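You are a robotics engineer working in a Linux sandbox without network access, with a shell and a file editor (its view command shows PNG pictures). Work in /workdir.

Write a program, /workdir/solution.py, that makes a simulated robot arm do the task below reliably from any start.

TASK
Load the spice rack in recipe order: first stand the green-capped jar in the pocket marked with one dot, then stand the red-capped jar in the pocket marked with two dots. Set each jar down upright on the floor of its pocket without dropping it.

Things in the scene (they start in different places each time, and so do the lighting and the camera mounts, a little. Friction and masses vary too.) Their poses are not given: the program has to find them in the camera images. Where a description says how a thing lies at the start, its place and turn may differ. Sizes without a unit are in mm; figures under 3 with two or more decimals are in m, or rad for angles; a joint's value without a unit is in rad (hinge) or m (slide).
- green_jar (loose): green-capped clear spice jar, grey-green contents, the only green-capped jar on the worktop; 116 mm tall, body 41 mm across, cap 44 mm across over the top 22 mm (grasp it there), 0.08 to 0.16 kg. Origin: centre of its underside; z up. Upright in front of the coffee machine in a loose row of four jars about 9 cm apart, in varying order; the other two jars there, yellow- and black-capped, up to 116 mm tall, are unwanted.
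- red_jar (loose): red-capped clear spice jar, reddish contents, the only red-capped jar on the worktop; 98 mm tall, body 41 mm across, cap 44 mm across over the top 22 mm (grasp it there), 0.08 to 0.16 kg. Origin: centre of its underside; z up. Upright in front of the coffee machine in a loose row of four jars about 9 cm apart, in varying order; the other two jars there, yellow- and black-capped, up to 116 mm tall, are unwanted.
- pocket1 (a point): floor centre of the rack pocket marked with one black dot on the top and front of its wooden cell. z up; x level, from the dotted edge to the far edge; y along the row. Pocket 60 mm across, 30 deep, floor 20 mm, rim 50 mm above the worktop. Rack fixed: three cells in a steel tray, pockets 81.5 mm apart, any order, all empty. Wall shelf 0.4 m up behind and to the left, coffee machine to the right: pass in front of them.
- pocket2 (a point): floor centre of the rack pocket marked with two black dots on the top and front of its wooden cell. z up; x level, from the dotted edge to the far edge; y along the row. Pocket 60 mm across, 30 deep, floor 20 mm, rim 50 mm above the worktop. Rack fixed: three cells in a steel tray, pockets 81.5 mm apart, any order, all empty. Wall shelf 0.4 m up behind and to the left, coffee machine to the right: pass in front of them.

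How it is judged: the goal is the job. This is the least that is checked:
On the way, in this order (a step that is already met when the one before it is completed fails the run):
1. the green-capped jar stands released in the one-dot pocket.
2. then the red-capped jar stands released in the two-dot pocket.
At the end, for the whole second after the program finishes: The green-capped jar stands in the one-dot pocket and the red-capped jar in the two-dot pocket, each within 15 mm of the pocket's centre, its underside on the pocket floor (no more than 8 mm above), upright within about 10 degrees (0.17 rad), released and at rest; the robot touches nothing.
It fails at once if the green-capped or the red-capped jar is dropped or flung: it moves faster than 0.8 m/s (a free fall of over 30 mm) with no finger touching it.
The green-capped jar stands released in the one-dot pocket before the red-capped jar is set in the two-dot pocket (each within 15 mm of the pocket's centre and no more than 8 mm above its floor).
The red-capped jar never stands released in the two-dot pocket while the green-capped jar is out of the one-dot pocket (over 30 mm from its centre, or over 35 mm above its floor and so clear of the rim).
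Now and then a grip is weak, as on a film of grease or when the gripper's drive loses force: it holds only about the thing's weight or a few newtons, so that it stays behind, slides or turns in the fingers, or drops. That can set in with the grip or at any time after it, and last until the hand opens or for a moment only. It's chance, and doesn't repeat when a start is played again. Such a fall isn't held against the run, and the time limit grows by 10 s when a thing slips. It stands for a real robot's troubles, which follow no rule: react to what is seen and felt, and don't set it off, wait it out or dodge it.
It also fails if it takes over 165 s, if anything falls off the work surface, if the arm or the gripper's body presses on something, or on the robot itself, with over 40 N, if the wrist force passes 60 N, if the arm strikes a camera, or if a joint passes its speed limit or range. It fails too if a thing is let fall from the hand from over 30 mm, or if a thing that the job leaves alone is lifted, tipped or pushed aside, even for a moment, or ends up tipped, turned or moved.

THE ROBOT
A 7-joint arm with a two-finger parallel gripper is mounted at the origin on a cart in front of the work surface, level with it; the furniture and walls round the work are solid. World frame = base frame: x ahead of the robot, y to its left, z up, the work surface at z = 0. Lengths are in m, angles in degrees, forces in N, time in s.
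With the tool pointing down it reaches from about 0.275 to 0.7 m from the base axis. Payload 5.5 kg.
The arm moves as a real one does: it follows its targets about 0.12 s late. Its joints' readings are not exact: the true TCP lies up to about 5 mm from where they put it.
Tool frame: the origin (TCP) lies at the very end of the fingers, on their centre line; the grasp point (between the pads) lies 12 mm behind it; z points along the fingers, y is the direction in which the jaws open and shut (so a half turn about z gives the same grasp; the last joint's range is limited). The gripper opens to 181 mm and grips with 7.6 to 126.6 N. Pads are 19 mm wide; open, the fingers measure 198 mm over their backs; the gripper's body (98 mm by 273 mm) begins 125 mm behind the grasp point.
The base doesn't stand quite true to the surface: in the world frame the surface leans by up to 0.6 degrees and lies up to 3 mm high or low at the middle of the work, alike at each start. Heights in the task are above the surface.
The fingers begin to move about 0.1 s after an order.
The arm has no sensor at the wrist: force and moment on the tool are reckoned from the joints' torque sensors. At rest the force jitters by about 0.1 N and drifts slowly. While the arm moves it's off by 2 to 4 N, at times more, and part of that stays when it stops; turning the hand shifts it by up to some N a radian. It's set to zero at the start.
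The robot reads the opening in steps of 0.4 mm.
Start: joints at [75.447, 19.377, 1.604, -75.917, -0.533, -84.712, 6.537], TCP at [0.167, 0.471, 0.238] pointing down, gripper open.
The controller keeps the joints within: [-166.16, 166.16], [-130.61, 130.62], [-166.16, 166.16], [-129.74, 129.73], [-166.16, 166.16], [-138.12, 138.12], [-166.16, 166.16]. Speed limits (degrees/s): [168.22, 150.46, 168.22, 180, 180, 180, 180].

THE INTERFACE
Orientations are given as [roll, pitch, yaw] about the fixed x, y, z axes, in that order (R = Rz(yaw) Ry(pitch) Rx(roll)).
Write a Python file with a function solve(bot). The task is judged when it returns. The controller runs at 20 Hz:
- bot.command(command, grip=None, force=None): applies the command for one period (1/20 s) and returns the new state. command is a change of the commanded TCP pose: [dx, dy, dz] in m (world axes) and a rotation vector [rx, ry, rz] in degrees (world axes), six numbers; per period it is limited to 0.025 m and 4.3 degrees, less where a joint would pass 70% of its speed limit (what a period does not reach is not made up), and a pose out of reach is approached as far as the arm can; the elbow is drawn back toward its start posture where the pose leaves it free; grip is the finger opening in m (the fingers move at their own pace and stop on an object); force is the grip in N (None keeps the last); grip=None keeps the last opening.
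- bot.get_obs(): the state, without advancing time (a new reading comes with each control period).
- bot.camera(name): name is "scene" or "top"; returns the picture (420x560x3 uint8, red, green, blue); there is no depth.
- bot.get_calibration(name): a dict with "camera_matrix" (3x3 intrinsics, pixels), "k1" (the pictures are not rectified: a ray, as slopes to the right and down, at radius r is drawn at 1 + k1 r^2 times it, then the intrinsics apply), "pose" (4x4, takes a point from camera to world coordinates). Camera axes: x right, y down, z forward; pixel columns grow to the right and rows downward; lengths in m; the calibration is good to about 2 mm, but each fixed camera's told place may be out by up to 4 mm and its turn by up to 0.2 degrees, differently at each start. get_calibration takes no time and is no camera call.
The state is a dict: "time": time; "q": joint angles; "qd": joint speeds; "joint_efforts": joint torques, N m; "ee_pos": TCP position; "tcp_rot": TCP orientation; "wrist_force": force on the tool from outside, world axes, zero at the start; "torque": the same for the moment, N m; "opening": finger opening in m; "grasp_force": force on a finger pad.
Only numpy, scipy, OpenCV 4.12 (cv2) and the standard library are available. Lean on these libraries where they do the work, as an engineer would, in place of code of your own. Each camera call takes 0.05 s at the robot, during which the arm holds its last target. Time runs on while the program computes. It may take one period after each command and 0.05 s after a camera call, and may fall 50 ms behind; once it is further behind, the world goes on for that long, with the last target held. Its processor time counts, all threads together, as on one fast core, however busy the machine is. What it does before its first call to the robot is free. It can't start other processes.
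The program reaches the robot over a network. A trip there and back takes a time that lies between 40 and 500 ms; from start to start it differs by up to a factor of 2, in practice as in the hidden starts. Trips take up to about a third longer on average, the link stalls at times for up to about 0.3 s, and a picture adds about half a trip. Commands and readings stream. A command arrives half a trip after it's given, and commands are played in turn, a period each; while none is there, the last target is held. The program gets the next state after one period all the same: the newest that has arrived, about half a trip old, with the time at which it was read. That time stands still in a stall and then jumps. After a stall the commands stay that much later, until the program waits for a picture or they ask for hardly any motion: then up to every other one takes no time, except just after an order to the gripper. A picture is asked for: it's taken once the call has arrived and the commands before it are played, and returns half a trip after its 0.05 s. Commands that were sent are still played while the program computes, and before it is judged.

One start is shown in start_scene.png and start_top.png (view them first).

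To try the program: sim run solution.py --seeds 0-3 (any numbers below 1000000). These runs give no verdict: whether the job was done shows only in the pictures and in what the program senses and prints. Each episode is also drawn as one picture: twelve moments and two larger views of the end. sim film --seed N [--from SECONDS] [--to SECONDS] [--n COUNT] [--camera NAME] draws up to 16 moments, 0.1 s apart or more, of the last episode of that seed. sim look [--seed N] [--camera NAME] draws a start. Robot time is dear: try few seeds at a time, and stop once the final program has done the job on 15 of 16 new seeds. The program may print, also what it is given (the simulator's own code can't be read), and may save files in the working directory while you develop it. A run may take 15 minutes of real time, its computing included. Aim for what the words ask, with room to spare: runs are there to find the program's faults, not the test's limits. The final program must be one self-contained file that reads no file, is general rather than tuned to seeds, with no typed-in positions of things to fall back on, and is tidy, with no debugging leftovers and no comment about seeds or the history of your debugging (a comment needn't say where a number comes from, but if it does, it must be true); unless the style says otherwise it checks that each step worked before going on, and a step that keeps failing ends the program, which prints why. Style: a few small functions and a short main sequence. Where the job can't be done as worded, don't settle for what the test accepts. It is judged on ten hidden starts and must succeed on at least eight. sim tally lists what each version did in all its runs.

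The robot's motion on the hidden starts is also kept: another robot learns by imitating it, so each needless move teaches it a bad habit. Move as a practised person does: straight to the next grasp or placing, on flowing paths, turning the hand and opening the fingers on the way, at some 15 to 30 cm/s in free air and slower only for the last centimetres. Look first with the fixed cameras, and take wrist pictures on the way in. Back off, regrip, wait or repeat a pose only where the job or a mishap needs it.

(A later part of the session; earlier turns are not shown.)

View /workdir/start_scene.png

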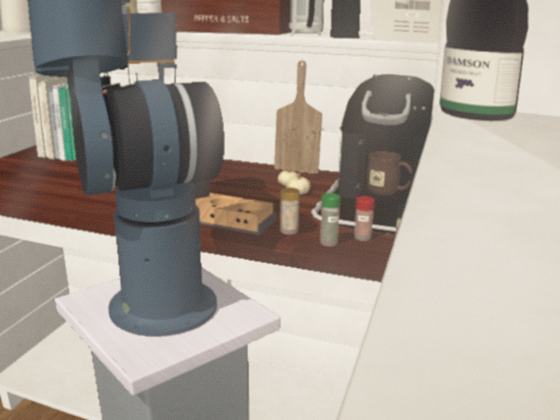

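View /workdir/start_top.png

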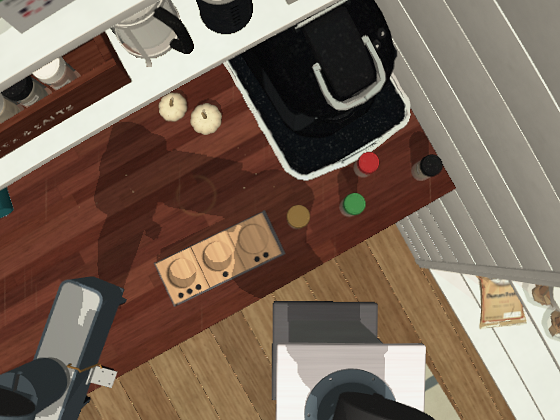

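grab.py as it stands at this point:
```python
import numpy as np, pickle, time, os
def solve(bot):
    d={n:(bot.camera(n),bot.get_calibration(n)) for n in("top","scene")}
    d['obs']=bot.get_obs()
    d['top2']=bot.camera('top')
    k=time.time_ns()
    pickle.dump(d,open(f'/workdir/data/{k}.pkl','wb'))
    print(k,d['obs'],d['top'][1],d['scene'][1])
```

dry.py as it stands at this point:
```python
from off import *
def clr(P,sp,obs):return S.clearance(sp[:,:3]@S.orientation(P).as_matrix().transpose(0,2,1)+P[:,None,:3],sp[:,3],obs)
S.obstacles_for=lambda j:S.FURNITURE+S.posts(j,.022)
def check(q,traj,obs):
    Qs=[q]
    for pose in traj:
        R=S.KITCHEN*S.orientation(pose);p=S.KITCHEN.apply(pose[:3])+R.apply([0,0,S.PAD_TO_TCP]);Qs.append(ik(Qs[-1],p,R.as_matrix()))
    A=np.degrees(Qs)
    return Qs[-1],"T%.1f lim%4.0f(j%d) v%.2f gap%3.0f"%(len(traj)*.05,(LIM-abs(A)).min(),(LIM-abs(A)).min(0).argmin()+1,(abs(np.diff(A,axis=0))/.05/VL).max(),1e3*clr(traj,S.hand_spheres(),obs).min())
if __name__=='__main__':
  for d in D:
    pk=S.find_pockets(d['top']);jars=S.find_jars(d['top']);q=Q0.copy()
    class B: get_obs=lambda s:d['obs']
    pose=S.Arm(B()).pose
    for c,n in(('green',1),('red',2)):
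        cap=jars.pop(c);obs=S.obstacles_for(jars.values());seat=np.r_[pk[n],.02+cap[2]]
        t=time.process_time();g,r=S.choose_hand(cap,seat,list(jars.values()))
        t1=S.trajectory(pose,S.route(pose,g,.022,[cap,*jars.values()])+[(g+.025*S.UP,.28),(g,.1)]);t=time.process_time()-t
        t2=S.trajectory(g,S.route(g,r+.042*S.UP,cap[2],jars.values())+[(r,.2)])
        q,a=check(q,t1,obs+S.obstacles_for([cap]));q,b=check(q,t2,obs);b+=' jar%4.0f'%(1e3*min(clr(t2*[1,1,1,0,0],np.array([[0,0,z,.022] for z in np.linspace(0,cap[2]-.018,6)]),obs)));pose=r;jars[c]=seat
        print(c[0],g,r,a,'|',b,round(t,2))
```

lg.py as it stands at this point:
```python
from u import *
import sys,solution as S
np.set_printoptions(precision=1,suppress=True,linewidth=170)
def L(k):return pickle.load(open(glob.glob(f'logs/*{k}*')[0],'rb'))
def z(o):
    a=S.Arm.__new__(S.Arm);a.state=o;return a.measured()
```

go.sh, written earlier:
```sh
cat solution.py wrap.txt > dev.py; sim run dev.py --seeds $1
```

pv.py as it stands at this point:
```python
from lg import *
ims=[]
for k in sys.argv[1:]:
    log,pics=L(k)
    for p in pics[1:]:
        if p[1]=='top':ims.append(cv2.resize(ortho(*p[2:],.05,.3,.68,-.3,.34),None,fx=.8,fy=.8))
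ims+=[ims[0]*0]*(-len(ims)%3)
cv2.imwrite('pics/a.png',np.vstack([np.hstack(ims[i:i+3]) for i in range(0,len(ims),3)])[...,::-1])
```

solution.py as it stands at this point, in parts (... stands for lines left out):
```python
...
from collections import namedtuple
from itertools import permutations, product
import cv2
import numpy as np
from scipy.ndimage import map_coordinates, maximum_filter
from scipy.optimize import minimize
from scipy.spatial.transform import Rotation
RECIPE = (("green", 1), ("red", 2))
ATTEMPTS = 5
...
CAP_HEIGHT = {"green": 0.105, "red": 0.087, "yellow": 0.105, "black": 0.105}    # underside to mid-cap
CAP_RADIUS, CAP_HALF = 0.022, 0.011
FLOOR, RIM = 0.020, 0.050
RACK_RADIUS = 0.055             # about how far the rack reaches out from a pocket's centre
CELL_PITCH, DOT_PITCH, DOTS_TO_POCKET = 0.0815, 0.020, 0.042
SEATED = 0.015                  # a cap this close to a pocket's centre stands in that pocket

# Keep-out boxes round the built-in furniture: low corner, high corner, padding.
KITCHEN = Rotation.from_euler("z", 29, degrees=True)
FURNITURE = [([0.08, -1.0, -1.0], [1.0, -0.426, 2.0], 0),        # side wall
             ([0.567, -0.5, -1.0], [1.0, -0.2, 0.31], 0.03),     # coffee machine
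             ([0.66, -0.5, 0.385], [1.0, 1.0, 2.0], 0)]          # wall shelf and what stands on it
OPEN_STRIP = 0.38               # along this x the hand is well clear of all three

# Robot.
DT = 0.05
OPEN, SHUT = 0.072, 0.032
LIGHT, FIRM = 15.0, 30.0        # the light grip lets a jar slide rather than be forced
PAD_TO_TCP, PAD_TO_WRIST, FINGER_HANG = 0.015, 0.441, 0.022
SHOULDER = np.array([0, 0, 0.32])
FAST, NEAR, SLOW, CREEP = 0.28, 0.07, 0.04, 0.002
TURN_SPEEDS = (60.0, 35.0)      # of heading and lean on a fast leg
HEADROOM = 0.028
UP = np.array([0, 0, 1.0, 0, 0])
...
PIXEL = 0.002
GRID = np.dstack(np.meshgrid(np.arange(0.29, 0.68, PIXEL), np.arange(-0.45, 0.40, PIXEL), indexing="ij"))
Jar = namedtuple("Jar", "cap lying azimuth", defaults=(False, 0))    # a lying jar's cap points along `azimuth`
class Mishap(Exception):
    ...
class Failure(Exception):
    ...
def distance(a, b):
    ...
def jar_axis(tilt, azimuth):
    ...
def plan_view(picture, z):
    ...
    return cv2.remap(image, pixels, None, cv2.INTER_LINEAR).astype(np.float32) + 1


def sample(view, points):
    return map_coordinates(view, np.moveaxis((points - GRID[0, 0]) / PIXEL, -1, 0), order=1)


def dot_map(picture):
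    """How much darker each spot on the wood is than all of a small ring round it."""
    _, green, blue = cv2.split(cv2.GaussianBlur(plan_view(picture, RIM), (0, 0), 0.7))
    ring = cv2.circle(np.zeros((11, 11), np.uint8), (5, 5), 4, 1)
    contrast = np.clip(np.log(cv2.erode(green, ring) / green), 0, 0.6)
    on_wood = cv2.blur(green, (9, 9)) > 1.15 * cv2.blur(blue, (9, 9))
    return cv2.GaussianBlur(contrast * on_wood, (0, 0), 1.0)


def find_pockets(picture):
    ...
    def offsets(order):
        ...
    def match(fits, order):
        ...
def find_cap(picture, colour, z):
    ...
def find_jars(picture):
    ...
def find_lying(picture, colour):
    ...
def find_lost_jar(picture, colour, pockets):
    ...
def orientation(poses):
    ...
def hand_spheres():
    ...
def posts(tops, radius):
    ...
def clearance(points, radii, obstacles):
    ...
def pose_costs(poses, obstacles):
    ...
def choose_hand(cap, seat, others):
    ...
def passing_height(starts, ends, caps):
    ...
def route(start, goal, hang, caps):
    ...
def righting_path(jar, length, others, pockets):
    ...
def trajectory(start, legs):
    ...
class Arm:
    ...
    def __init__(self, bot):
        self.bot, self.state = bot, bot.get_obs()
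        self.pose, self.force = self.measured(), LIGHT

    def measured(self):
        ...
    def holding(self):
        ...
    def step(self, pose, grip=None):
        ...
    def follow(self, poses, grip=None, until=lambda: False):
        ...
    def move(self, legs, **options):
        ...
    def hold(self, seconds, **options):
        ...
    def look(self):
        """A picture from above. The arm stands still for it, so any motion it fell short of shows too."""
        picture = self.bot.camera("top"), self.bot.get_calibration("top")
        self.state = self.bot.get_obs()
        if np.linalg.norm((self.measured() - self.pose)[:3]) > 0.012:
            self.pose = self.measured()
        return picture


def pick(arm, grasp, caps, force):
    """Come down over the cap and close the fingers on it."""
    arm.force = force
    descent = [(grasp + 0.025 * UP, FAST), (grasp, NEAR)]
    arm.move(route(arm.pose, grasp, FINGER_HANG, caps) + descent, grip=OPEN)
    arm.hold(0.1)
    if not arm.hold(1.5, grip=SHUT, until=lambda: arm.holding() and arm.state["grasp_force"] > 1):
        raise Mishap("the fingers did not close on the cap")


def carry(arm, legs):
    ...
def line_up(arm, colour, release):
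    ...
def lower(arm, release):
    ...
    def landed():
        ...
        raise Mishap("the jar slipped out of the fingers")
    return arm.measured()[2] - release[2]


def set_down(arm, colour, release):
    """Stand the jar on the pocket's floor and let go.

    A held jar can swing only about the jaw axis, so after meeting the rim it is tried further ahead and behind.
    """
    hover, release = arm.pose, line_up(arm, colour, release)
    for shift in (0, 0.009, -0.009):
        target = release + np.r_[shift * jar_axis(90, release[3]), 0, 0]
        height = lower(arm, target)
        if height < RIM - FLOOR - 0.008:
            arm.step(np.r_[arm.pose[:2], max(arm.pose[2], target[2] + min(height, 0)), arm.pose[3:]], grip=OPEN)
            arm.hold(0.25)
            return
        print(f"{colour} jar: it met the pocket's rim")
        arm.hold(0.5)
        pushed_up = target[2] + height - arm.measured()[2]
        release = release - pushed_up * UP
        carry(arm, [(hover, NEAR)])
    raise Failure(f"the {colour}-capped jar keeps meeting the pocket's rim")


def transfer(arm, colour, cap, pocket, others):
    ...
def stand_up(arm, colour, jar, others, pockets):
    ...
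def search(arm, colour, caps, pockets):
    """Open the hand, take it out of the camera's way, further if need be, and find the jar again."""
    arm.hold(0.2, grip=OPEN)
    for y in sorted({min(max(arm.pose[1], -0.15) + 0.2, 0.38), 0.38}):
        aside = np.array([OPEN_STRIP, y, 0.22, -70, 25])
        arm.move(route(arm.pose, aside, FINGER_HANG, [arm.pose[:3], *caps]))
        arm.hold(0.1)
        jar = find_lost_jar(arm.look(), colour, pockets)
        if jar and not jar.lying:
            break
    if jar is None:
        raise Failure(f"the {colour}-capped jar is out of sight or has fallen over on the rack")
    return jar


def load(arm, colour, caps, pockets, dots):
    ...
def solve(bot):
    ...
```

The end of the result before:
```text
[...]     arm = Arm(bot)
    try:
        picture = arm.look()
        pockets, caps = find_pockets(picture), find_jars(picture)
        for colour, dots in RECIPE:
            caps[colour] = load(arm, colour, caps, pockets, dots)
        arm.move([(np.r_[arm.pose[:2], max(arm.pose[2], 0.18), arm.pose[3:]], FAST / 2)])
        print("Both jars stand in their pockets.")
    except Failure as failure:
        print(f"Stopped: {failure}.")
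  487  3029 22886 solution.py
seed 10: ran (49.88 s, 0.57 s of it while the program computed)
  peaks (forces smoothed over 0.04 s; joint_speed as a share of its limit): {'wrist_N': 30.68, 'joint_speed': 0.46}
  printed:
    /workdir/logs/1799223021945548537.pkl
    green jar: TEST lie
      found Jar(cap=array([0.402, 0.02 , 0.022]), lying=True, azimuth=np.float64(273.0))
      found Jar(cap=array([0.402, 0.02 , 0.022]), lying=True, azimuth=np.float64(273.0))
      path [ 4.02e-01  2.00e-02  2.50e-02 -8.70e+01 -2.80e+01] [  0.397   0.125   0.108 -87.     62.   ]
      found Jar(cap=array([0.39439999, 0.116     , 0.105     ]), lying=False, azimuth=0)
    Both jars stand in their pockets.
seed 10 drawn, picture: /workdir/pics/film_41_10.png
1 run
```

```bash
cd /workdir; python3 - <<'E'
s=open('solution.py').read()
s=s.replace('''    arm.hold(0.2, grip=OPEN)
    for y in''','''    arm.hold(0.2, grip=OPEN)
    below_hand = np.r_[arm.pose[:2], FLOOR + CAP_HEIGHT[colour]]
    for y in''').replace("[arm.pose[:3], *caps]","[below_hand, *caps]")
s=s.replace("    A held jar can swing only about the jaw axis, so after meeting the rim it is tried further ahead and behind.","    A held jar swings only about the jaw axis, so after meeting the rim it is tried ahead and behind.")
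open('solution.py','w').write(s)
E
sim run solution.py --seeds 100-107 | grep -v "printed\|drawn"
```

```text
seed 100: ran (25.69 s, 0.11 s of it while the program computed)
  peaks (forces smoothed over 0.04 s; joint_speed as a share of its limit): {'wrist_N': 22.02, 'joint_speed': 0.37}
    Both jars stand in their pockets.
seed 101: ran (23.39 s, 0.11 s of it while the program computed)
  peaks (forces smoothed over 0.04 s; joint_speed as a share of its limit): {'wrist_N': 32.38, 'joint_speed': 0.58}
    Both jars stand in their pockets.
seed 102: ran (25.8 s, 0.1 s of it while the program computed)
  peaks (forces smoothed over 0.04 s; joint_speed as a share of its limit): {'wrist_N': 31.12, 'joint_speed': 0.44}
    Both jars stand in their pockets.
seed 103: ran (25.38 s, 0.11 s of it while the program computed)
  peaks (forces smoothed over 0.04 s; joint_speed as a share of its limit): {'wrist_N': 32.85, 'joint_speed': 0.52}
    Both jars stand in their pockets.
seed 104: ran (23.91 s, 0.1 s of it while the program computed)
  peaks (forces smoothed over 0.04 s; joint_speed as a share of its limit): {'wrist_N': 18.94, 'joint_speed': 0.32}
    Both jars stand in their pockets.
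seed 105: ran (24.15 s, 0.11 s of it while the program computed)
  peaks (forces smoothed over 0.04 s; joint_speed as a share of its limit): {'wrist_N': 29.8, 'joint_speed': 0.41}
    Both jars stand in their pockets.
seed 106: ran (24.12 s, 0.11 s of it while the program computed)
  peaks (forces smoothed over 0.04 s; joint_speed as a share of its limit): {'wrist_N': 30.63, 'joint_speed': 0.34}
    Both jars stand in their pockets.
seed 107: ran (23.92 s, 0.11 s of it while the program computed)
  peaks (forces smoothed over 0.04 s; joint_speed as a share of its limit): {'wrist_N': 13.57, 'joint_speed': 0.27}
    Both jars stand in their pockets.
8 run
```

```bash
cd /workdir; sim run solution.py --seeds 108-115 | grep -v "printed\|drawn"; sim tally | tail -4; python3 - <<'E'
import glob,cv2,numpy as np
ims=[]
for s in range(100,116):
    im=cv2.imread(sorted(glob.glob(f'pics/film_*_{s}.png'))[-1]);c=im[675+110:675+330,90:500].copy();cv2.putText(c,str(s),(5,20),0,.7,(0,255,255),2);ims.append(c)
cv2.imwrite('pics/a.png',np.vstack([np.hstack(ims[i:i+4]) for i in range(0,16,4)]))
E
```

View /workdir/pics/a.png

```text
seed 108: ran (24.44 s, 0.16 s of it while the program computed)
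  peaks (forces smoothed over 0.04 s; joint_speed as a share of its limit): {'wrist_N': 28.5, 'joint_speed': 0.37}
    Both jars stand in their pockets.
seed 109: stopped at 15.21 s: the force at the wrist passed 60 N (15.21 s, 0.11 s of it while the program computed)
  peaks (forces smoothed over 0.04 s; joint_speed as a share of its limit): {'wrist_N': 66.74, 'joint_speed': 0.33}
seed 110: ran (22.33 s, 0.11 s of it while the program computed)
  peaks (forces smoothed over 0.04 s; joint_speed as a share of its limit): {'wrist_N': 30.02, 'joint_speed': 0.32}
    Both jars stand in their pockets.
seed 111: ran (23.51 s, 0.11 s of it while the program computed)
  peaks (forces smoothed over 0.04 s; joint_speed as a share of its limit): {'wrist_N': 27.72, 'joint_speed': 0.38}
    Both jars stand in their pockets.
seed 112: ran (23.77 s, 0.15 s of it while the program computed)
  peaks (forces smoothed over 0.04 s; joint_speed as a share of its limit): {'wrist_N': 23.46, 'joint_speed': 0.26}
    Both jars stand in their pockets.
seed 113: ran (23.56 s, 0.16 s of it while the program computed)
  peaks (forces smoothed over 0.04 s; joint_speed as a share of its limit): {'wrist_N': 29.54, 'joint_speed': 0.34}
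    Both jars stand in their pockets.
seed 114: ran (25.12 s, 0.12 s of it while the program computed)
  peaks (forces smoothed over 0.04 s; joint_speed as a share of its limit): {'wrist_N': 30.19, 'joint_speed': 0.63}
    Both jars stand in their pockets.
seed 115: ran (23.92 s, 0.1 s of it while the program computed)
  peaks (forces smoothed over 0.04 s; joint_speed as a share of its limit): {'wrist_N': 27.31, 'joint_speed': 0.31}
    Both jars stand in their pockets.
8 run
version 14, dev_lean.py: 1 runs, on seeds 8; peak wrist force 52 N, highest fall 0 mm, largest shift of a thing to be left alone 0 mm
version 15, dev_lie-20_.42_.05.py: 1 runs, on seeds 10; peak wrist force 10 N, highest fall 0 mm, largest shift of a thing to be left alone 0 mm
version 16, dev_lie-85_.40_.02.py: 1 runs, on seeds 10; peak wrist force 31 N, highest fall 1 mm, largest shift of a thing to be left alone 0 mm
version 17, solution.py as it stands: 16 runs, on seeds 100-115; peak wrist force 67 N, highest fall 0 mm, largest shift of a thing to be left alone 4 mm
```

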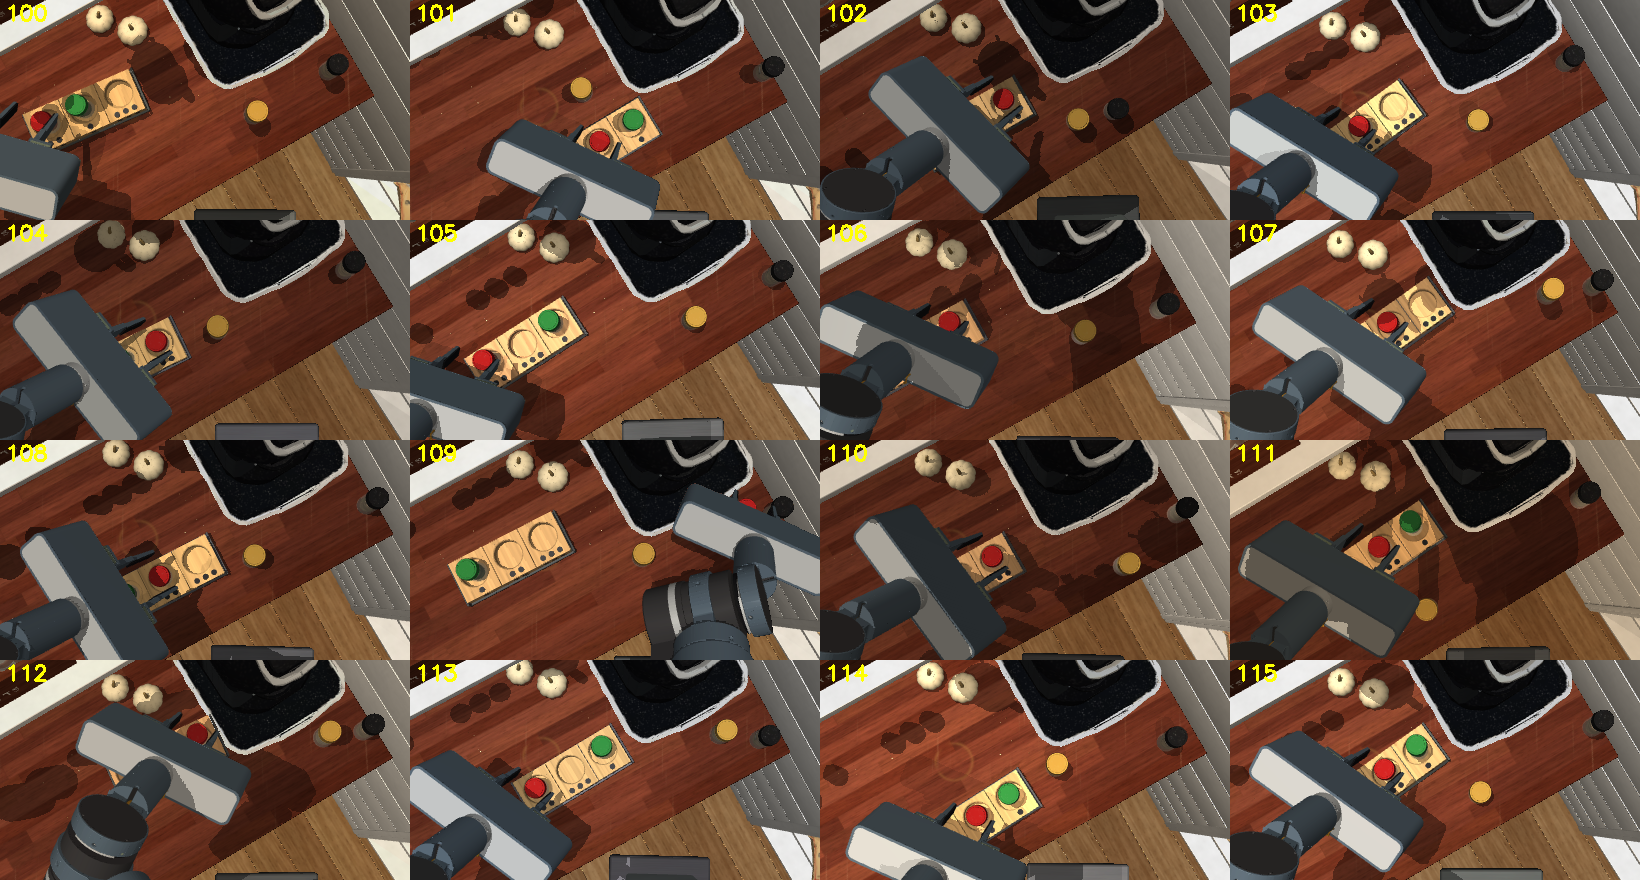

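```bash
cd /workdir; sim film --seed 109 --from 14.2 --to 15.3 --n 8 --camera scene; sim run grab.py --seeds 109 | head -1; python3 - <<'E'
from dry import *
d=D[-1];pk=S.find_pockets(d['top']);j=S.find_jars(d['top']);print(j,pk)
cap=j.pop('red');j['green']=np.r_[pk[1],.125];g,r=S.choose_hand(cap,np.r_[pk[2],.107],list(j.values()));print(g,r)
sp=S.hand_spheres()
for L in(15,22,25,31):
  P=np.array([[*cap,h,L] for h in range(-100,21,10)],float)
  print(L,'furn',(clr(P,sp,S.FURNITURE)*1e3).round(),'jars',(clr(P,sp,S.posts(j.values(),.022))*1e3).round())
cv2.imwrite('pics/a.png',ortho(*d['top'],.105,.3,.6,-.45,-.15,.0004)[...,::-1])
E
ls -t pics | head -3
```

View /workdir/pics/a.png

```text
picture: /workdir/pics/part_0_109.png
seed 109: ran (3.43 s)
{'green': array([ 0.366, -0.263,  0.105]), 'red': array([ 0.433, -0.348,  0.087]), 'yellow': array([ 0.449, -0.118,  0.105]), 'black': array([ 0.399, -0.41 ,  0.105])} {3: array([0.586, 0.049]), 2: array([0.586, 0.13 ]), 1: array([0.586, 0.212])}
[  0.433  -0.348   0.087 -52.     28.   ] [  0.586   0.13    0.107 -48.     28.   ]
15 furn [-45. -34. -31. -24. -13.  -9. -25. -39. -50. -57. -60. -73. -82.] jars [35. 29. 22. 16. 10.  5.  2.  0. -1. -0.  3.  8. 13.]
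22 furn [-52. -34. -28. -18.  -5.   4. -15. -31. -44. -54. -60. -78. -91.] jars [34. 28. 21. 15.  9.  5.  2.  0. -2. -2.  1.  4.  8.]
25 furn [-54. -34. -27. -16.  -2.   9. -11. -28. -42. -53. -60. -80. -95.] jars [34. 27. 21. 14.  9.  4.  2.  0. -2. -2. -0.  2.  6.]
31 furn [ -57.  -34.  -24.  -11.    5.   19.   -2.  -21.  -37.  -50.  -60.  -83. -102.] jars [33. 27. 20. 14.  8.  4.  1.  1. -2. -3. -3. -2.  2.]
a.png
part_0_109.png
film_57_115.png
```

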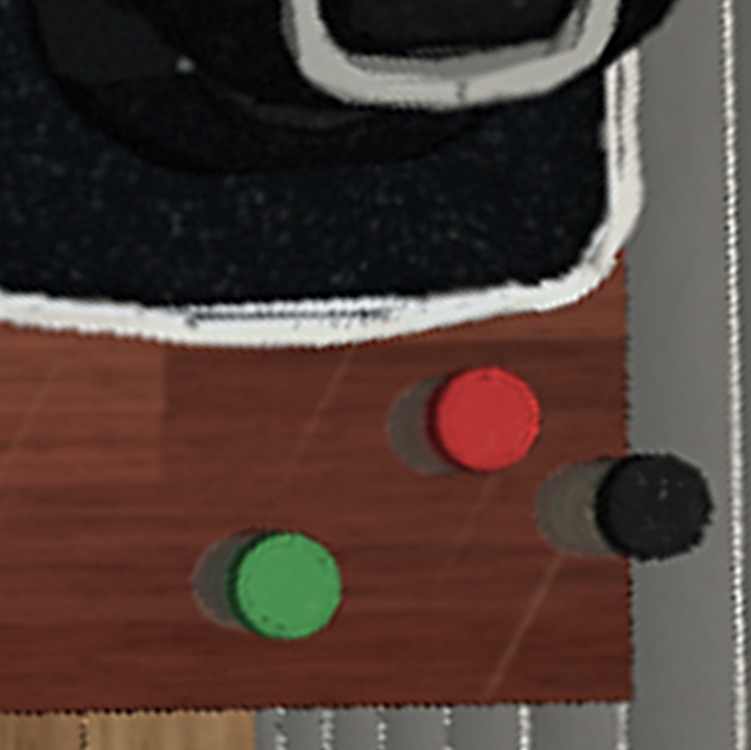

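```bash
cd /workdir; cat > cal.py <<'E'
from lg import *
def edges(pic):
    r,g,b=cv2.split(S.plan_view(pic,0))
    w=np.clip((r/g-1.3)/.9,0,1);X,Y=S.GRID[:,0,0],S.GRID[0,:,1]
    red=(r-1.5*g)/r
    rows=(X>.32)&(X<.49);cols=(Y>-.3)&(Y<.15)
    a=np.median(w[rows],0);b_=np.median(w[:,cols],1)
    f=lambda p,c:np.interp(.5,p[:np.argmax(p>.5)+1][-2:],c[:np.argmax(p>.5)+1][-2:])
    return np.array([f(b_,X),f(a,Y)])
if __name__=='__main__':
  E=np.array([edges(d['top']) for d in D]);print(E*1e3,E.mean(0)*1e3,E.std(0)*1e3)
  rows=[]
  for f in sorted(glob.glob('logs/*'))[4:14]:
    log,pics=L(f[5:]);e=edges(pics[0][2:])-E.mean(0)
    for j,c in((1,'green'),(3,'red')):
        p=z(log[pics[j][0]][0]);cap,_=S.find_cap(pics[j][2:],c,p[2]);o=cap[:2]-p[:2];n=S.jar_axis(90,p[3]+90)[:2];t=S.jar_axis(90,p[3])[:2]
        rows.append([o@n,e@n,o@t,e@t]);print(f[-11:],c[0],p*[1e3,1e3,1e3,1,1],np.array(rows[-1])*1e3)
  R=np.array(rows)*1e3;print(R.mean(0),R.std(0),(R[:,0]-R[:,1]).mean(),(R[:,0]-R[:,1]).std())
E
python3 cal.py
```

View /workdir/pics/part_0_109.png

```text
[[ 314.2 -420.8]
 [ 316.8 -428.1]
 [ 312.1 -431.4]
 [ 317.3 -428.1]
 [ 313.3 -426.7]
 [ 311.1 -422.8]
 [ 315.6 -430.3]
 [ 315.5 -427.9]
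 [ 319.2 -428.5]
 [ 312.3 -427.3]
 [ 315.4 -425. ]
 [ 308.7 -424.5]
 [ 315.3 -424.5]
 [ 315.8 -428.1]
 [ 308.4 -431. ]] [ 314.1 -427. ] [3.  2.9]
8737680.pkl g [604.6 154.3 184.3 -35.9  31.2] [-1.2  1.7 -0.2 -4.8]
8737680.pkl r [590.6  -9.8 165.6 -44.   31.1] [-8.3  1.   0.4 -5. ]
8880560.pkl g [494.3  74.3 182.6 -51.9  22. ] [-8.4 -4.2  7.1  2.3]
8880560.pkl r [490.7 155.3 166.  -64.   31.1] [-3.9 -3.7 -0.8  3.1]
9261280.pkl g [534.8 203.9 182.3 -63.9  30.9] [-0.8  2.8  4.8 -5.5]
9261280.pkl r [559.8  39.6 166.1 -56.2  31.1] [-1.9  3.5  1.6 -5.1]
0625381.pkl g [492.6  83.6 182.9 -48.   25.1] [-2.6  1.7  7.2  3. ]
0625381.pkl r [485.7   2.6 164.3 -79.9  31.1] [1.7 3.  0.9 1.6]
1946993.pkl g [493.7  58.1 182.5 -63.9  31. ] [-3.4 -0.6  4.6 -0.7]
1946993.pkl r [496.2 138.8 164.2 -56.1  31. ] [-1.4 -0.5  8.7 -0.7]
0136235.pkl g [427.7  10.6 183.4 -55.9  22. ] [-5.6 -0.6  3.3  3.6]
0136235.pkl r [428.3 -72.7 165.6 -68.1  25. ] [-3.9  0.2  0.2  3.6]
9752306.pkl g [596.4  84.4 183.9 -35.8  31.2] [-3.9  0.1 -0.4  1.7]
9752306.pkl r [599.6 165.6 165.9 -43.9  31.2] [-0.9  0.4  0.8  1.6]
6331012.pkl g [484.7 130.5 183.6 -56.1  31.1] [-3.9 -1.7  1.9 -0.7]
6331012.pkl r [492.8  51.3 165.2 -59.9  22. ] [-5.2 -1.7  5.3 -0.6]
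3351900.pkl g [452.5 105.3 183.3 -52.   25.1] [-1.   3.1  5.4  4.4]
3351900.pkl r [461.4  25.8 165.6 -63.9  22. ] [1.1 3.9 3.5 3.6]
4508735.pkl g [561.4 123.9 183.7 -52.   31.1] [-3.3  2.3  4.4 -0.8]
4508735.pkl r [556.8  44.5 165.3 -52.   22. ] [-3.8  2.3  4.5 -0.8]
[-3.   0.7  3.1  0.2] [2.6 2.3 2.8 3.2] -3.6785189444290283 2.019309153630208
```

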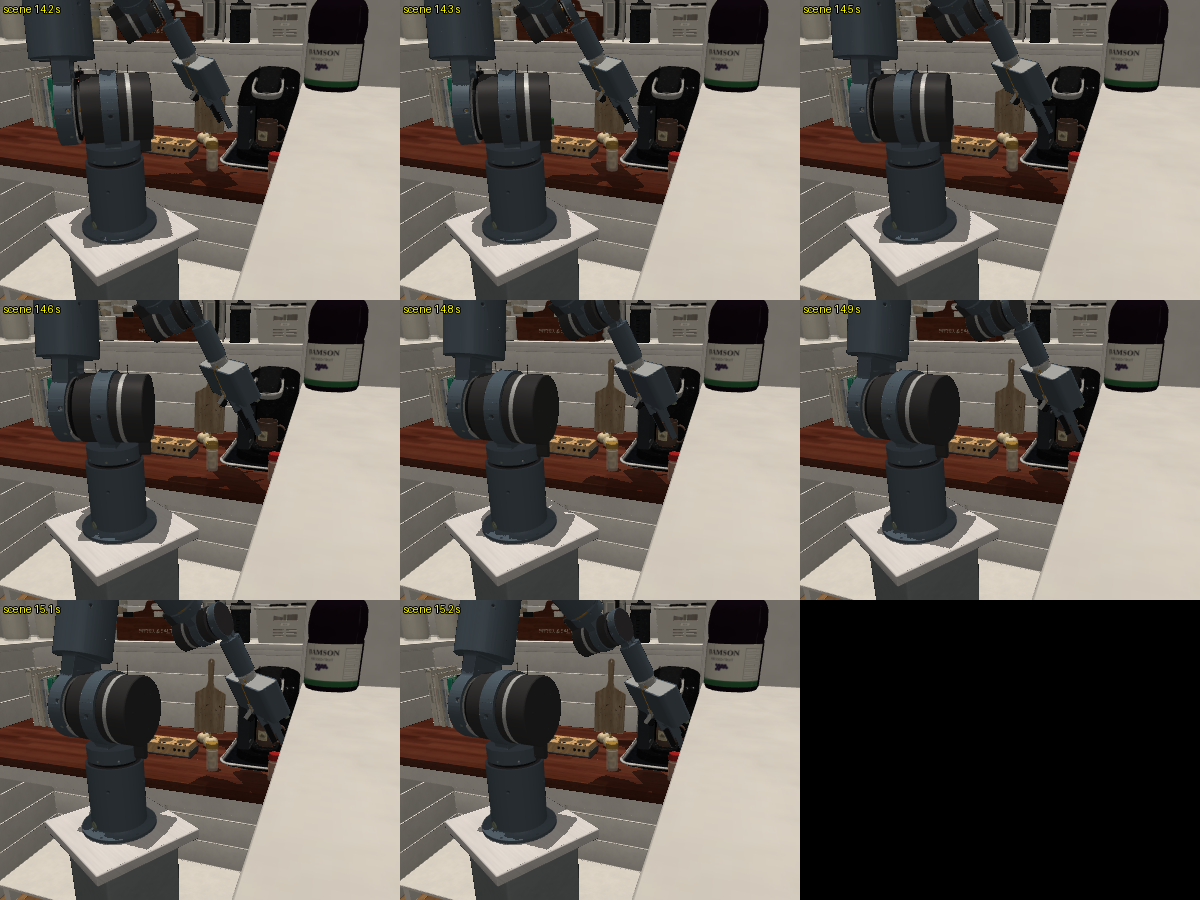

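```bash
cd /workdir; python3 - <<'E'
s=open('solution.py').read()
s=s.replace('''def dot_map(''','''def camera_drift(picture):
    """How far off the camera places things at this start (world axes), judged by the worktop's corner."""
    r, g, _ = cv2.split(plan_view(picture, 0))
    xs, ys = GRID[:, 0, 0], GRID[0, :, 1]
    across_front = np.percentile((r / g)[:, (ys > -0.3) & (ys < 0.15)], 65, axis=1)
    across_side = np.percentile((r / g)[(xs > 0.33) & (xs < 0.49)], 65, axis=0)

    def edge(redness, places):
        half = (np.median(redness[:5]) + np.median(redness[20:40])) / 2
        i = max(1, np.argmax(redness > half))
        return np.interp(half, redness[i - 1:i + 1], places[i - 1:i + 1])

    drift = np.array([edge(across_front, xs), edge(across_side, ys)]) - WORKTOP_CORNER
    return KITCHEN.apply([*np.where(abs(drift) < 0.012, drift, 0), 0])


def dot_map(''')
s=s.replace("OPEN_STRIP = 0.38  ","WORKTOP_CORNER = (0.3165, -0.4253)      # where the front edge meets the side wall, as the arm reads it\nOPEN_STRIP = 0.38  ")
s=s.replace('''        self.pose, self.force = self.measured(), LIGHT
''','''        self.pose, self.force, self.drift = self.measured(), LIGHT, None
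''')
s=s.replace('''        picture = self.bot.camera("top"), self.bot.get_calibration("top")
        self.state = self.bot.get_obs()
''','''        image, calibration = self.bot.camera("top"), self.bot.get_calibration("top")
        self.state = self.bot.get_obs()
''').replace('''            self.pose = self.measured()
        return picture
''','''            self.pose = self.measured()
        if self.drift is None:
            self.drift = camera_drift((image, calibration))
        pose = np.array(calibration["pose"])
        pose[:3, 3] -= self.drift
        return image, {**calibration, "pose": pose}
''')
s=s.replace("OPEN, SHUT = 0.072","OPEN, SHUT = 0.066").replace("[(grasp + 0.025 * UP, FAST), (grasp, NEAR)]","[(grasp + 0.045 * UP, FAST), (grasp + 0.01 * UP, 2 * NEAR), (grasp, NEAR)]")
s=s.replace("OPEN_STRIP = 0.38               # along this x the hand is well clear of all three","OPEN_STRIP = 0.38                       # along this x the hand is well clear of the furniture")
open('solution.py','w').write(s)
E
python3 - <<'E'
from lg import *
from cal import edges
for d in D:print(RM.T@S.camera_drift(d['top'])*1e3,(edges(d['top'])-S.WORKTOP_CORNER)*1e3)
R=[]
for f in sorted(glob.glob('logs/*'))[4:14]:
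    log,pics=L(f[5:]);e=(RM.T@S.camera_drift(pics[0][2:]))[:2]
    for j,c in((1,'green'),(3,'red')):
        p=z(log[pics[j][0]][0]);cap,_=S.find_cap(pics[j][2:],c,p[2]);R.append((cap[:2]-p[:2]-e)@S.jar_axis(90,p[3]+90)[:2]*1e3)
print(np.mean(R),np.std(R),np.array(R))
E
```

```text
[-3.7  3.2  0. ] [-2.3  4.5]
[-1.6 -4.   0. ] [ 0.3 -2.8]
[-6.  -7.7  0. ] [-4.4 -6.1]
[-1.2 -4.1  0. ] [ 0.8 -2.8]
[-4.8 -2.2  0. ] [-3.2 -1.4]
[-7.3  1.1  0. ] [-5.4  2.5]
[-4.5 -6.6  0. ] [-0.9 -5. ]
[-2.8 -3.8  0. ] [-1.  -2.6]
[ 0.8 -4.4  0. ] [ 2.7 -3.2]
[-5.7 -3.3  0. ] [-4.2 -2. ]
[-2.9 -1.2  0. ] [-1.1  0.3]
[-9.6 -0.7  0. ] [-7.8  0.8]
[-2.6 -0.6  0. ] [-1.2  0.8]
[-2.2 -4.8  0. ] [-0.7 -2.8]
[-9.9 -7.7  0. ] [-8.1 -5.7]
1.5288165908002034 1.932831458004929 [ 2.1 -4.   1.1  4.8  1.1 -0.6  1.1  3.6  1.8  3.8  1.9  2.8  0.8  3.8  2.7  1.4  1.   2.3 -0.2 -0.8]
```

```bash
cd /workdir; sed -i 's/(0.3165, -0.4253) /(0.3150, -0.4265) /' solution.py; python3 dry.py | awk '{print}' | grep -o "T.*" | sort -t' ' -k1 | tail -3; sh go.sh 109 | grep -v drawn;  sh go.sh 5 | grep -v drawn; sim tally | tail -2
```

```text
T3.2 lim  11(j4) v0.33 gap  3 | T3.2 lim  12(j4) v0.27 gap 31 jar  13 0.03
T3.2 lim  17(j4) v0.19 gap  3 | T2.9 lim  17(j4) v0.47 gap 24 jar  13 0.03
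T3.3 lim  11(j4) v0.37 gap  3 | T3.2 lim  14(j4) v0.31 gap  7 jar  27 0.03
seed 109: ran (26.0 s, 0.11 s of it while the program computed)
  peaks (forces smoothed over 0.04 s; joint_speed as a share of its limit): {'wrist_N': 27.77, 'joint_speed': 0.35}
  printed:
    /workdir/logs/1799223340313702932.pkl
    Both jars stand in their pockets.
1 run
seed 5: ran (24.77 s, 0.1 s of it while the program computed)
  peaks (forces smoothed over 0.04 s; joint_speed as a share of its limit): {'wrist_N': 23.51, 'joint_speed': 0.42}
  printed:
    /workdir/logs/1799223359302947144.pkl
    Both jars stand in their pockets.
1 run
version 18, dev.py: 2 runs, on seeds 5,109; peak wrist force 28 N, highest fall 0 mm, largest shift of a thing to be left alone 0 mm
The program as it stands hasn't run.
```

```bash
cd /workdir; sim run solution.py --seeds 200-207 | grep -v "printed\|drawn"; sim tally | tail -1
```

```text
seed 200: ran (23.0 s, 0.17 s of it while the program computed)
  peaks (forces smoothed over 0.04 s; joint_speed as a share of its limit): {'wrist_N': 27.76, 'joint_speed': 0.33}
    Both jars stand in their pockets.
seed 201: ran (25.46 s, 0.17 s of it while the program computed)
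  peaks (forces smoothed over 0.04 s; joint_speed as a share of its limit): {'wrist_N': 31.57, 'joint_speed': 0.44}
    Both jars stand in their pockets.
seed 202: ran (24.88 s, 0.11 s of it while the program computed)
  peaks (forces smoothed over 0.04 s; joint_speed as a share of its limit): {'wrist_N': 21.51, 'joint_speed': 0.42}
    Both jars stand in their pockets.
seed 203: ran (24.43 s, 0.12 s of it while the program computed)
  peaks (forces smoothed over 0.04 s; joint_speed as a share of its limit): {'wrist_N': 28.77, 'joint_speed': 0.29}
    Both jars stand in their pockets.
seed 204: ran (23.52 s, 0.12 s of it while the program computed)
  peaks (forces smoothed over 0.04 s; joint_speed as a share of its limit): {'wrist_N': 24.0, 'joint_speed': 0.3}
    Both jars stand in their pockets.
seed 205: ran (23.44 s, 0.12 s of it while the program computed)
  peaks (forces smoothed over 0.04 s; joint_speed as a share of its limit): {'wrist_N': 29.48, 'joint_speed': 0.24}
    Both jars stand in their pockets.
seed 206: ran (23.48 s, 0.16 s of it while the program computed)
  peaks (forces smoothed over 0.04 s; joint_speed as a share of its limit): {'wrist_N': 30.27, 'joint_speed': 0.29}
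    Both jars stand in their pockets.
seed 207: ran (22.65 s, 0.11 s of it while the program computed)
  peaks (forces smoothed over 0.04 s; joint_speed as a share of its limit): {'wrist_N': 22.13, 'joint_speed': 0.35}
    Both jars stand in their pockets.
8 run
version 19, solution.py as it stands: 8 runs, on seeds 200-207; peak wrist force 32 N, highest fall 0 mm, largest shift of a thing to be left alone 0 mm
```

```bash
cd /workdir; sim run solution.py --seeds 208-215 | grep -v "printed\|drawn"; sim tally | tail -15; python3 - <<'E'
import glob,cv2,numpy as np
ims=[]
for s in range(200,216):
    im=cv2.imread(sorted(glob.glob(f'pics/film_*_{s}.png'))[-1]);c=np.hstack([im[675+110:675+330,90:380],cv2.resize(im[675+150:675+260,790:860],None,fx=2,fy=2)]);cv2.putText(c,str(s),(5,20),0,.7,(0,255,255),2);ims.append(c)
cv2.imwrite('pics/a.png',np.vstack([np.hstack(ims[i:i+4]) for i in range(0,16,4)]))
E
```

View /workdir/pics/a.png

```text
seed 208: ran (21.62 s, 0.12 s of it while the program computed)
  peaks (forces smoothed over 0.04 s; joint_speed as a share of its limit): {'wrist_N': 30.29, 'joint_speed': 0.45}
    Both jars stand in their pockets.
seed 209: ran (24.22 s, 0.16 s of it while the program computed)
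  peaks (forces smoothed over 0.04 s; joint_speed as a share of its limit): {'wrist_N': 33.35, 'joint_speed': 0.31}
    Both jars stand in their pockets.
seed 210: ran (31.97 s, 0.17 s of it while the program computed)
  peaks (forces smoothed over 0.04 s; joint_speed as a share of its limit): {'wrist_N': 29.14, 'joint_speed': 0.35}
    green jar: the jar slipped out of the fingers
    Both jars stand in their pockets.
seed 211: ran (23.86 s, 0.12 s of it while the program computed)
  peaks (forces smoothed over 0.04 s; joint_speed as a share of its limit): {'wrist_N': 29.1, 'joint_speed': 0.33}
    Both jars stand in their pockets.
seed 212: ran (22.55 s, 0.11 s of it while the program computed)
  peaks (forces smoothed over 0.04 s; joint_speed as a share of its limit): {'wrist_N': 28.2, 'joint_speed': 0.38}
    Both jars stand in their pockets.
seed 213: ran (23.33 s, 0.12 s of it while the program computed)
  peaks (forces smoothed over 0.04 s; joint_speed as a share of its limit): {'wrist_N': 21.19, 'joint_speed': 0.3}
    Both jars stand in their pockets.
seed 214: ran (22.82 s, 0.11 s of it while the program computed)
  peaks (forces smoothed over 0.04 s; joint_speed as a share of its limit): {'wrist_N': 30.02, 'joint_speed': 0.27}
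    Both jars stand in their pockets.
seed 215: ran (23.41 s, 0.12 s of it while the program computed)
  peaks (forces smoothed over 0.04 s; joint_speed as a share of its limit): {'wrist_N': 22.41, 'joint_speed': 0.27}
    Both jars stand in their pockets.
8 run
versions 1-7: 33 runs
version 8, dev_lean.py: 1 runs, on seeds 8; peak wrist force 19 N, highest fall 2 mm, largest shift of a thing to be left alone 0 mm
version 9, dev_lie-80.py: 1 runs, on seeds 7; peak wrist force 26 N, highest fall 0 mm, largest shift of a thing to be left alone 0 mm
version 10, dev_lean.py: 1 runs, on seeds 8; peak wrist force 19 N, highest fall 2 mm, largest shift of a thing to be left alone 0 mm
version 11, dev_lie-80.py: 1 runs, on seeds 7; peak wrist force 46 N, highest fall 0 mm, largest shift of a thing to be left alone 1 mm
version 12, dev_lean.py: 1 runs, on seeds 8; peak wrist force 19 N, highest fall 0 mm, largest shift of a thing to be left alone 0 mm
version 13, dev_lie-70_.42_.1.py: 1 runs, on seeds 7; peak wrist force 20 N, highest fall 2 mm, largest shift of a thing to be left alone 0 mm
version 14, dev_lean.py: 1 runs, on seeds 8; peak wrist force 52 N, highest fall 0 mm, largest shift of a thing to be left alone 0 mm
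version 15, dev_lie-20_.42_.05.py: 1 runs, on seeds 10; peak wrist force 10 N, highest fall 0 mm, largest shift of a thing to be left alone 0 mm
version 16, dev_lie-85_.40_.02.py: 1 runs, on seeds 10; peak wrist force 31 N, highest fall 1 mm, largest shift of a thing to be left alone 0 mm
version 17, solution.py: 16 runs, on seeds 100-115; peak wrist force 67 N, highest fall 0 mm, largest shift of a thing to be left alone 4 mm
version 18, dev.py: 2 runs, on seeds 5,109; peak wrist force 28 N, highest fall 0 mm, largest shift of a thing to be left alone 0 mm
version 19, solution.py as it stands: 16 runs, on seeds 200-215; peak wrist force 33 N, highest fall 0 mm, largest shift of a thing to be left alone 0 mm
```

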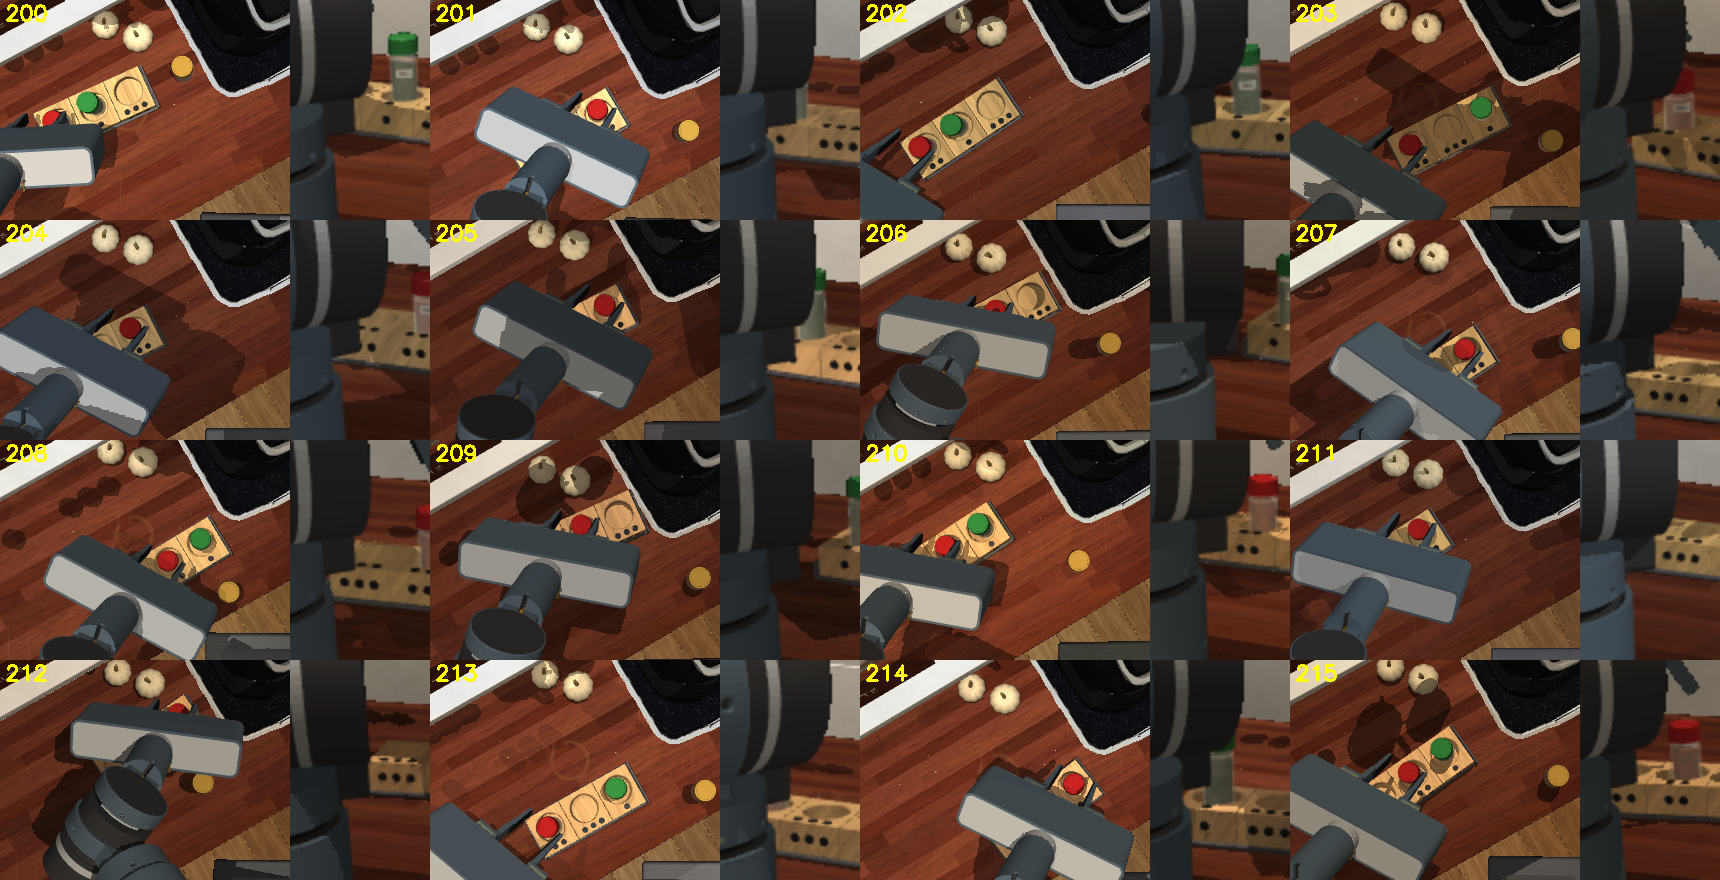

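```bash
cd /workdir; python3 - <<'E'
import ast,re
s=open('solution.py').read();t=ast.parse(s)
n=[x.name for x in ast.walk(t) if isinstance(x,(ast.FunctionDef,ast.ClassDef))]+re.findall(r'\b[A-Z][A-Z_]+\b',s)
print('unused:',{k for k in n if len(re.findall(r'\b'+k+r'\b',s))<2},len(s.splitlines()),max(map(len,s.splitlines())))
E
grep -n "seed\|open(\|print" solution.py; mkdir -p scratch; mv $(ls *.py *.sh *.txt *.pkl | grep -v '^solution.py$') data logs scratch/; ls; sim tally | tail -1
```

```text
unused: {'MORPH_OPEN', 'solve', '__init__', 'INTER_LINEAR'} 509 116
435:        print(f"{colour} jar: it met the pocket's rim")
492:            print(f"{colour} jar: {mishap}")
507:        print("Both jars stand in their pockets.")
509:        print(f"Stopped: {failure}.")
pics
scratch
solution.py
start_scene.png
start_top.png
version 19, solution.py as it stands: 16 runs, on seeds 200-215; peak wrist force 33 N, highest fall 0 mm, largest shift of a thing to be left alone 0 mm
```

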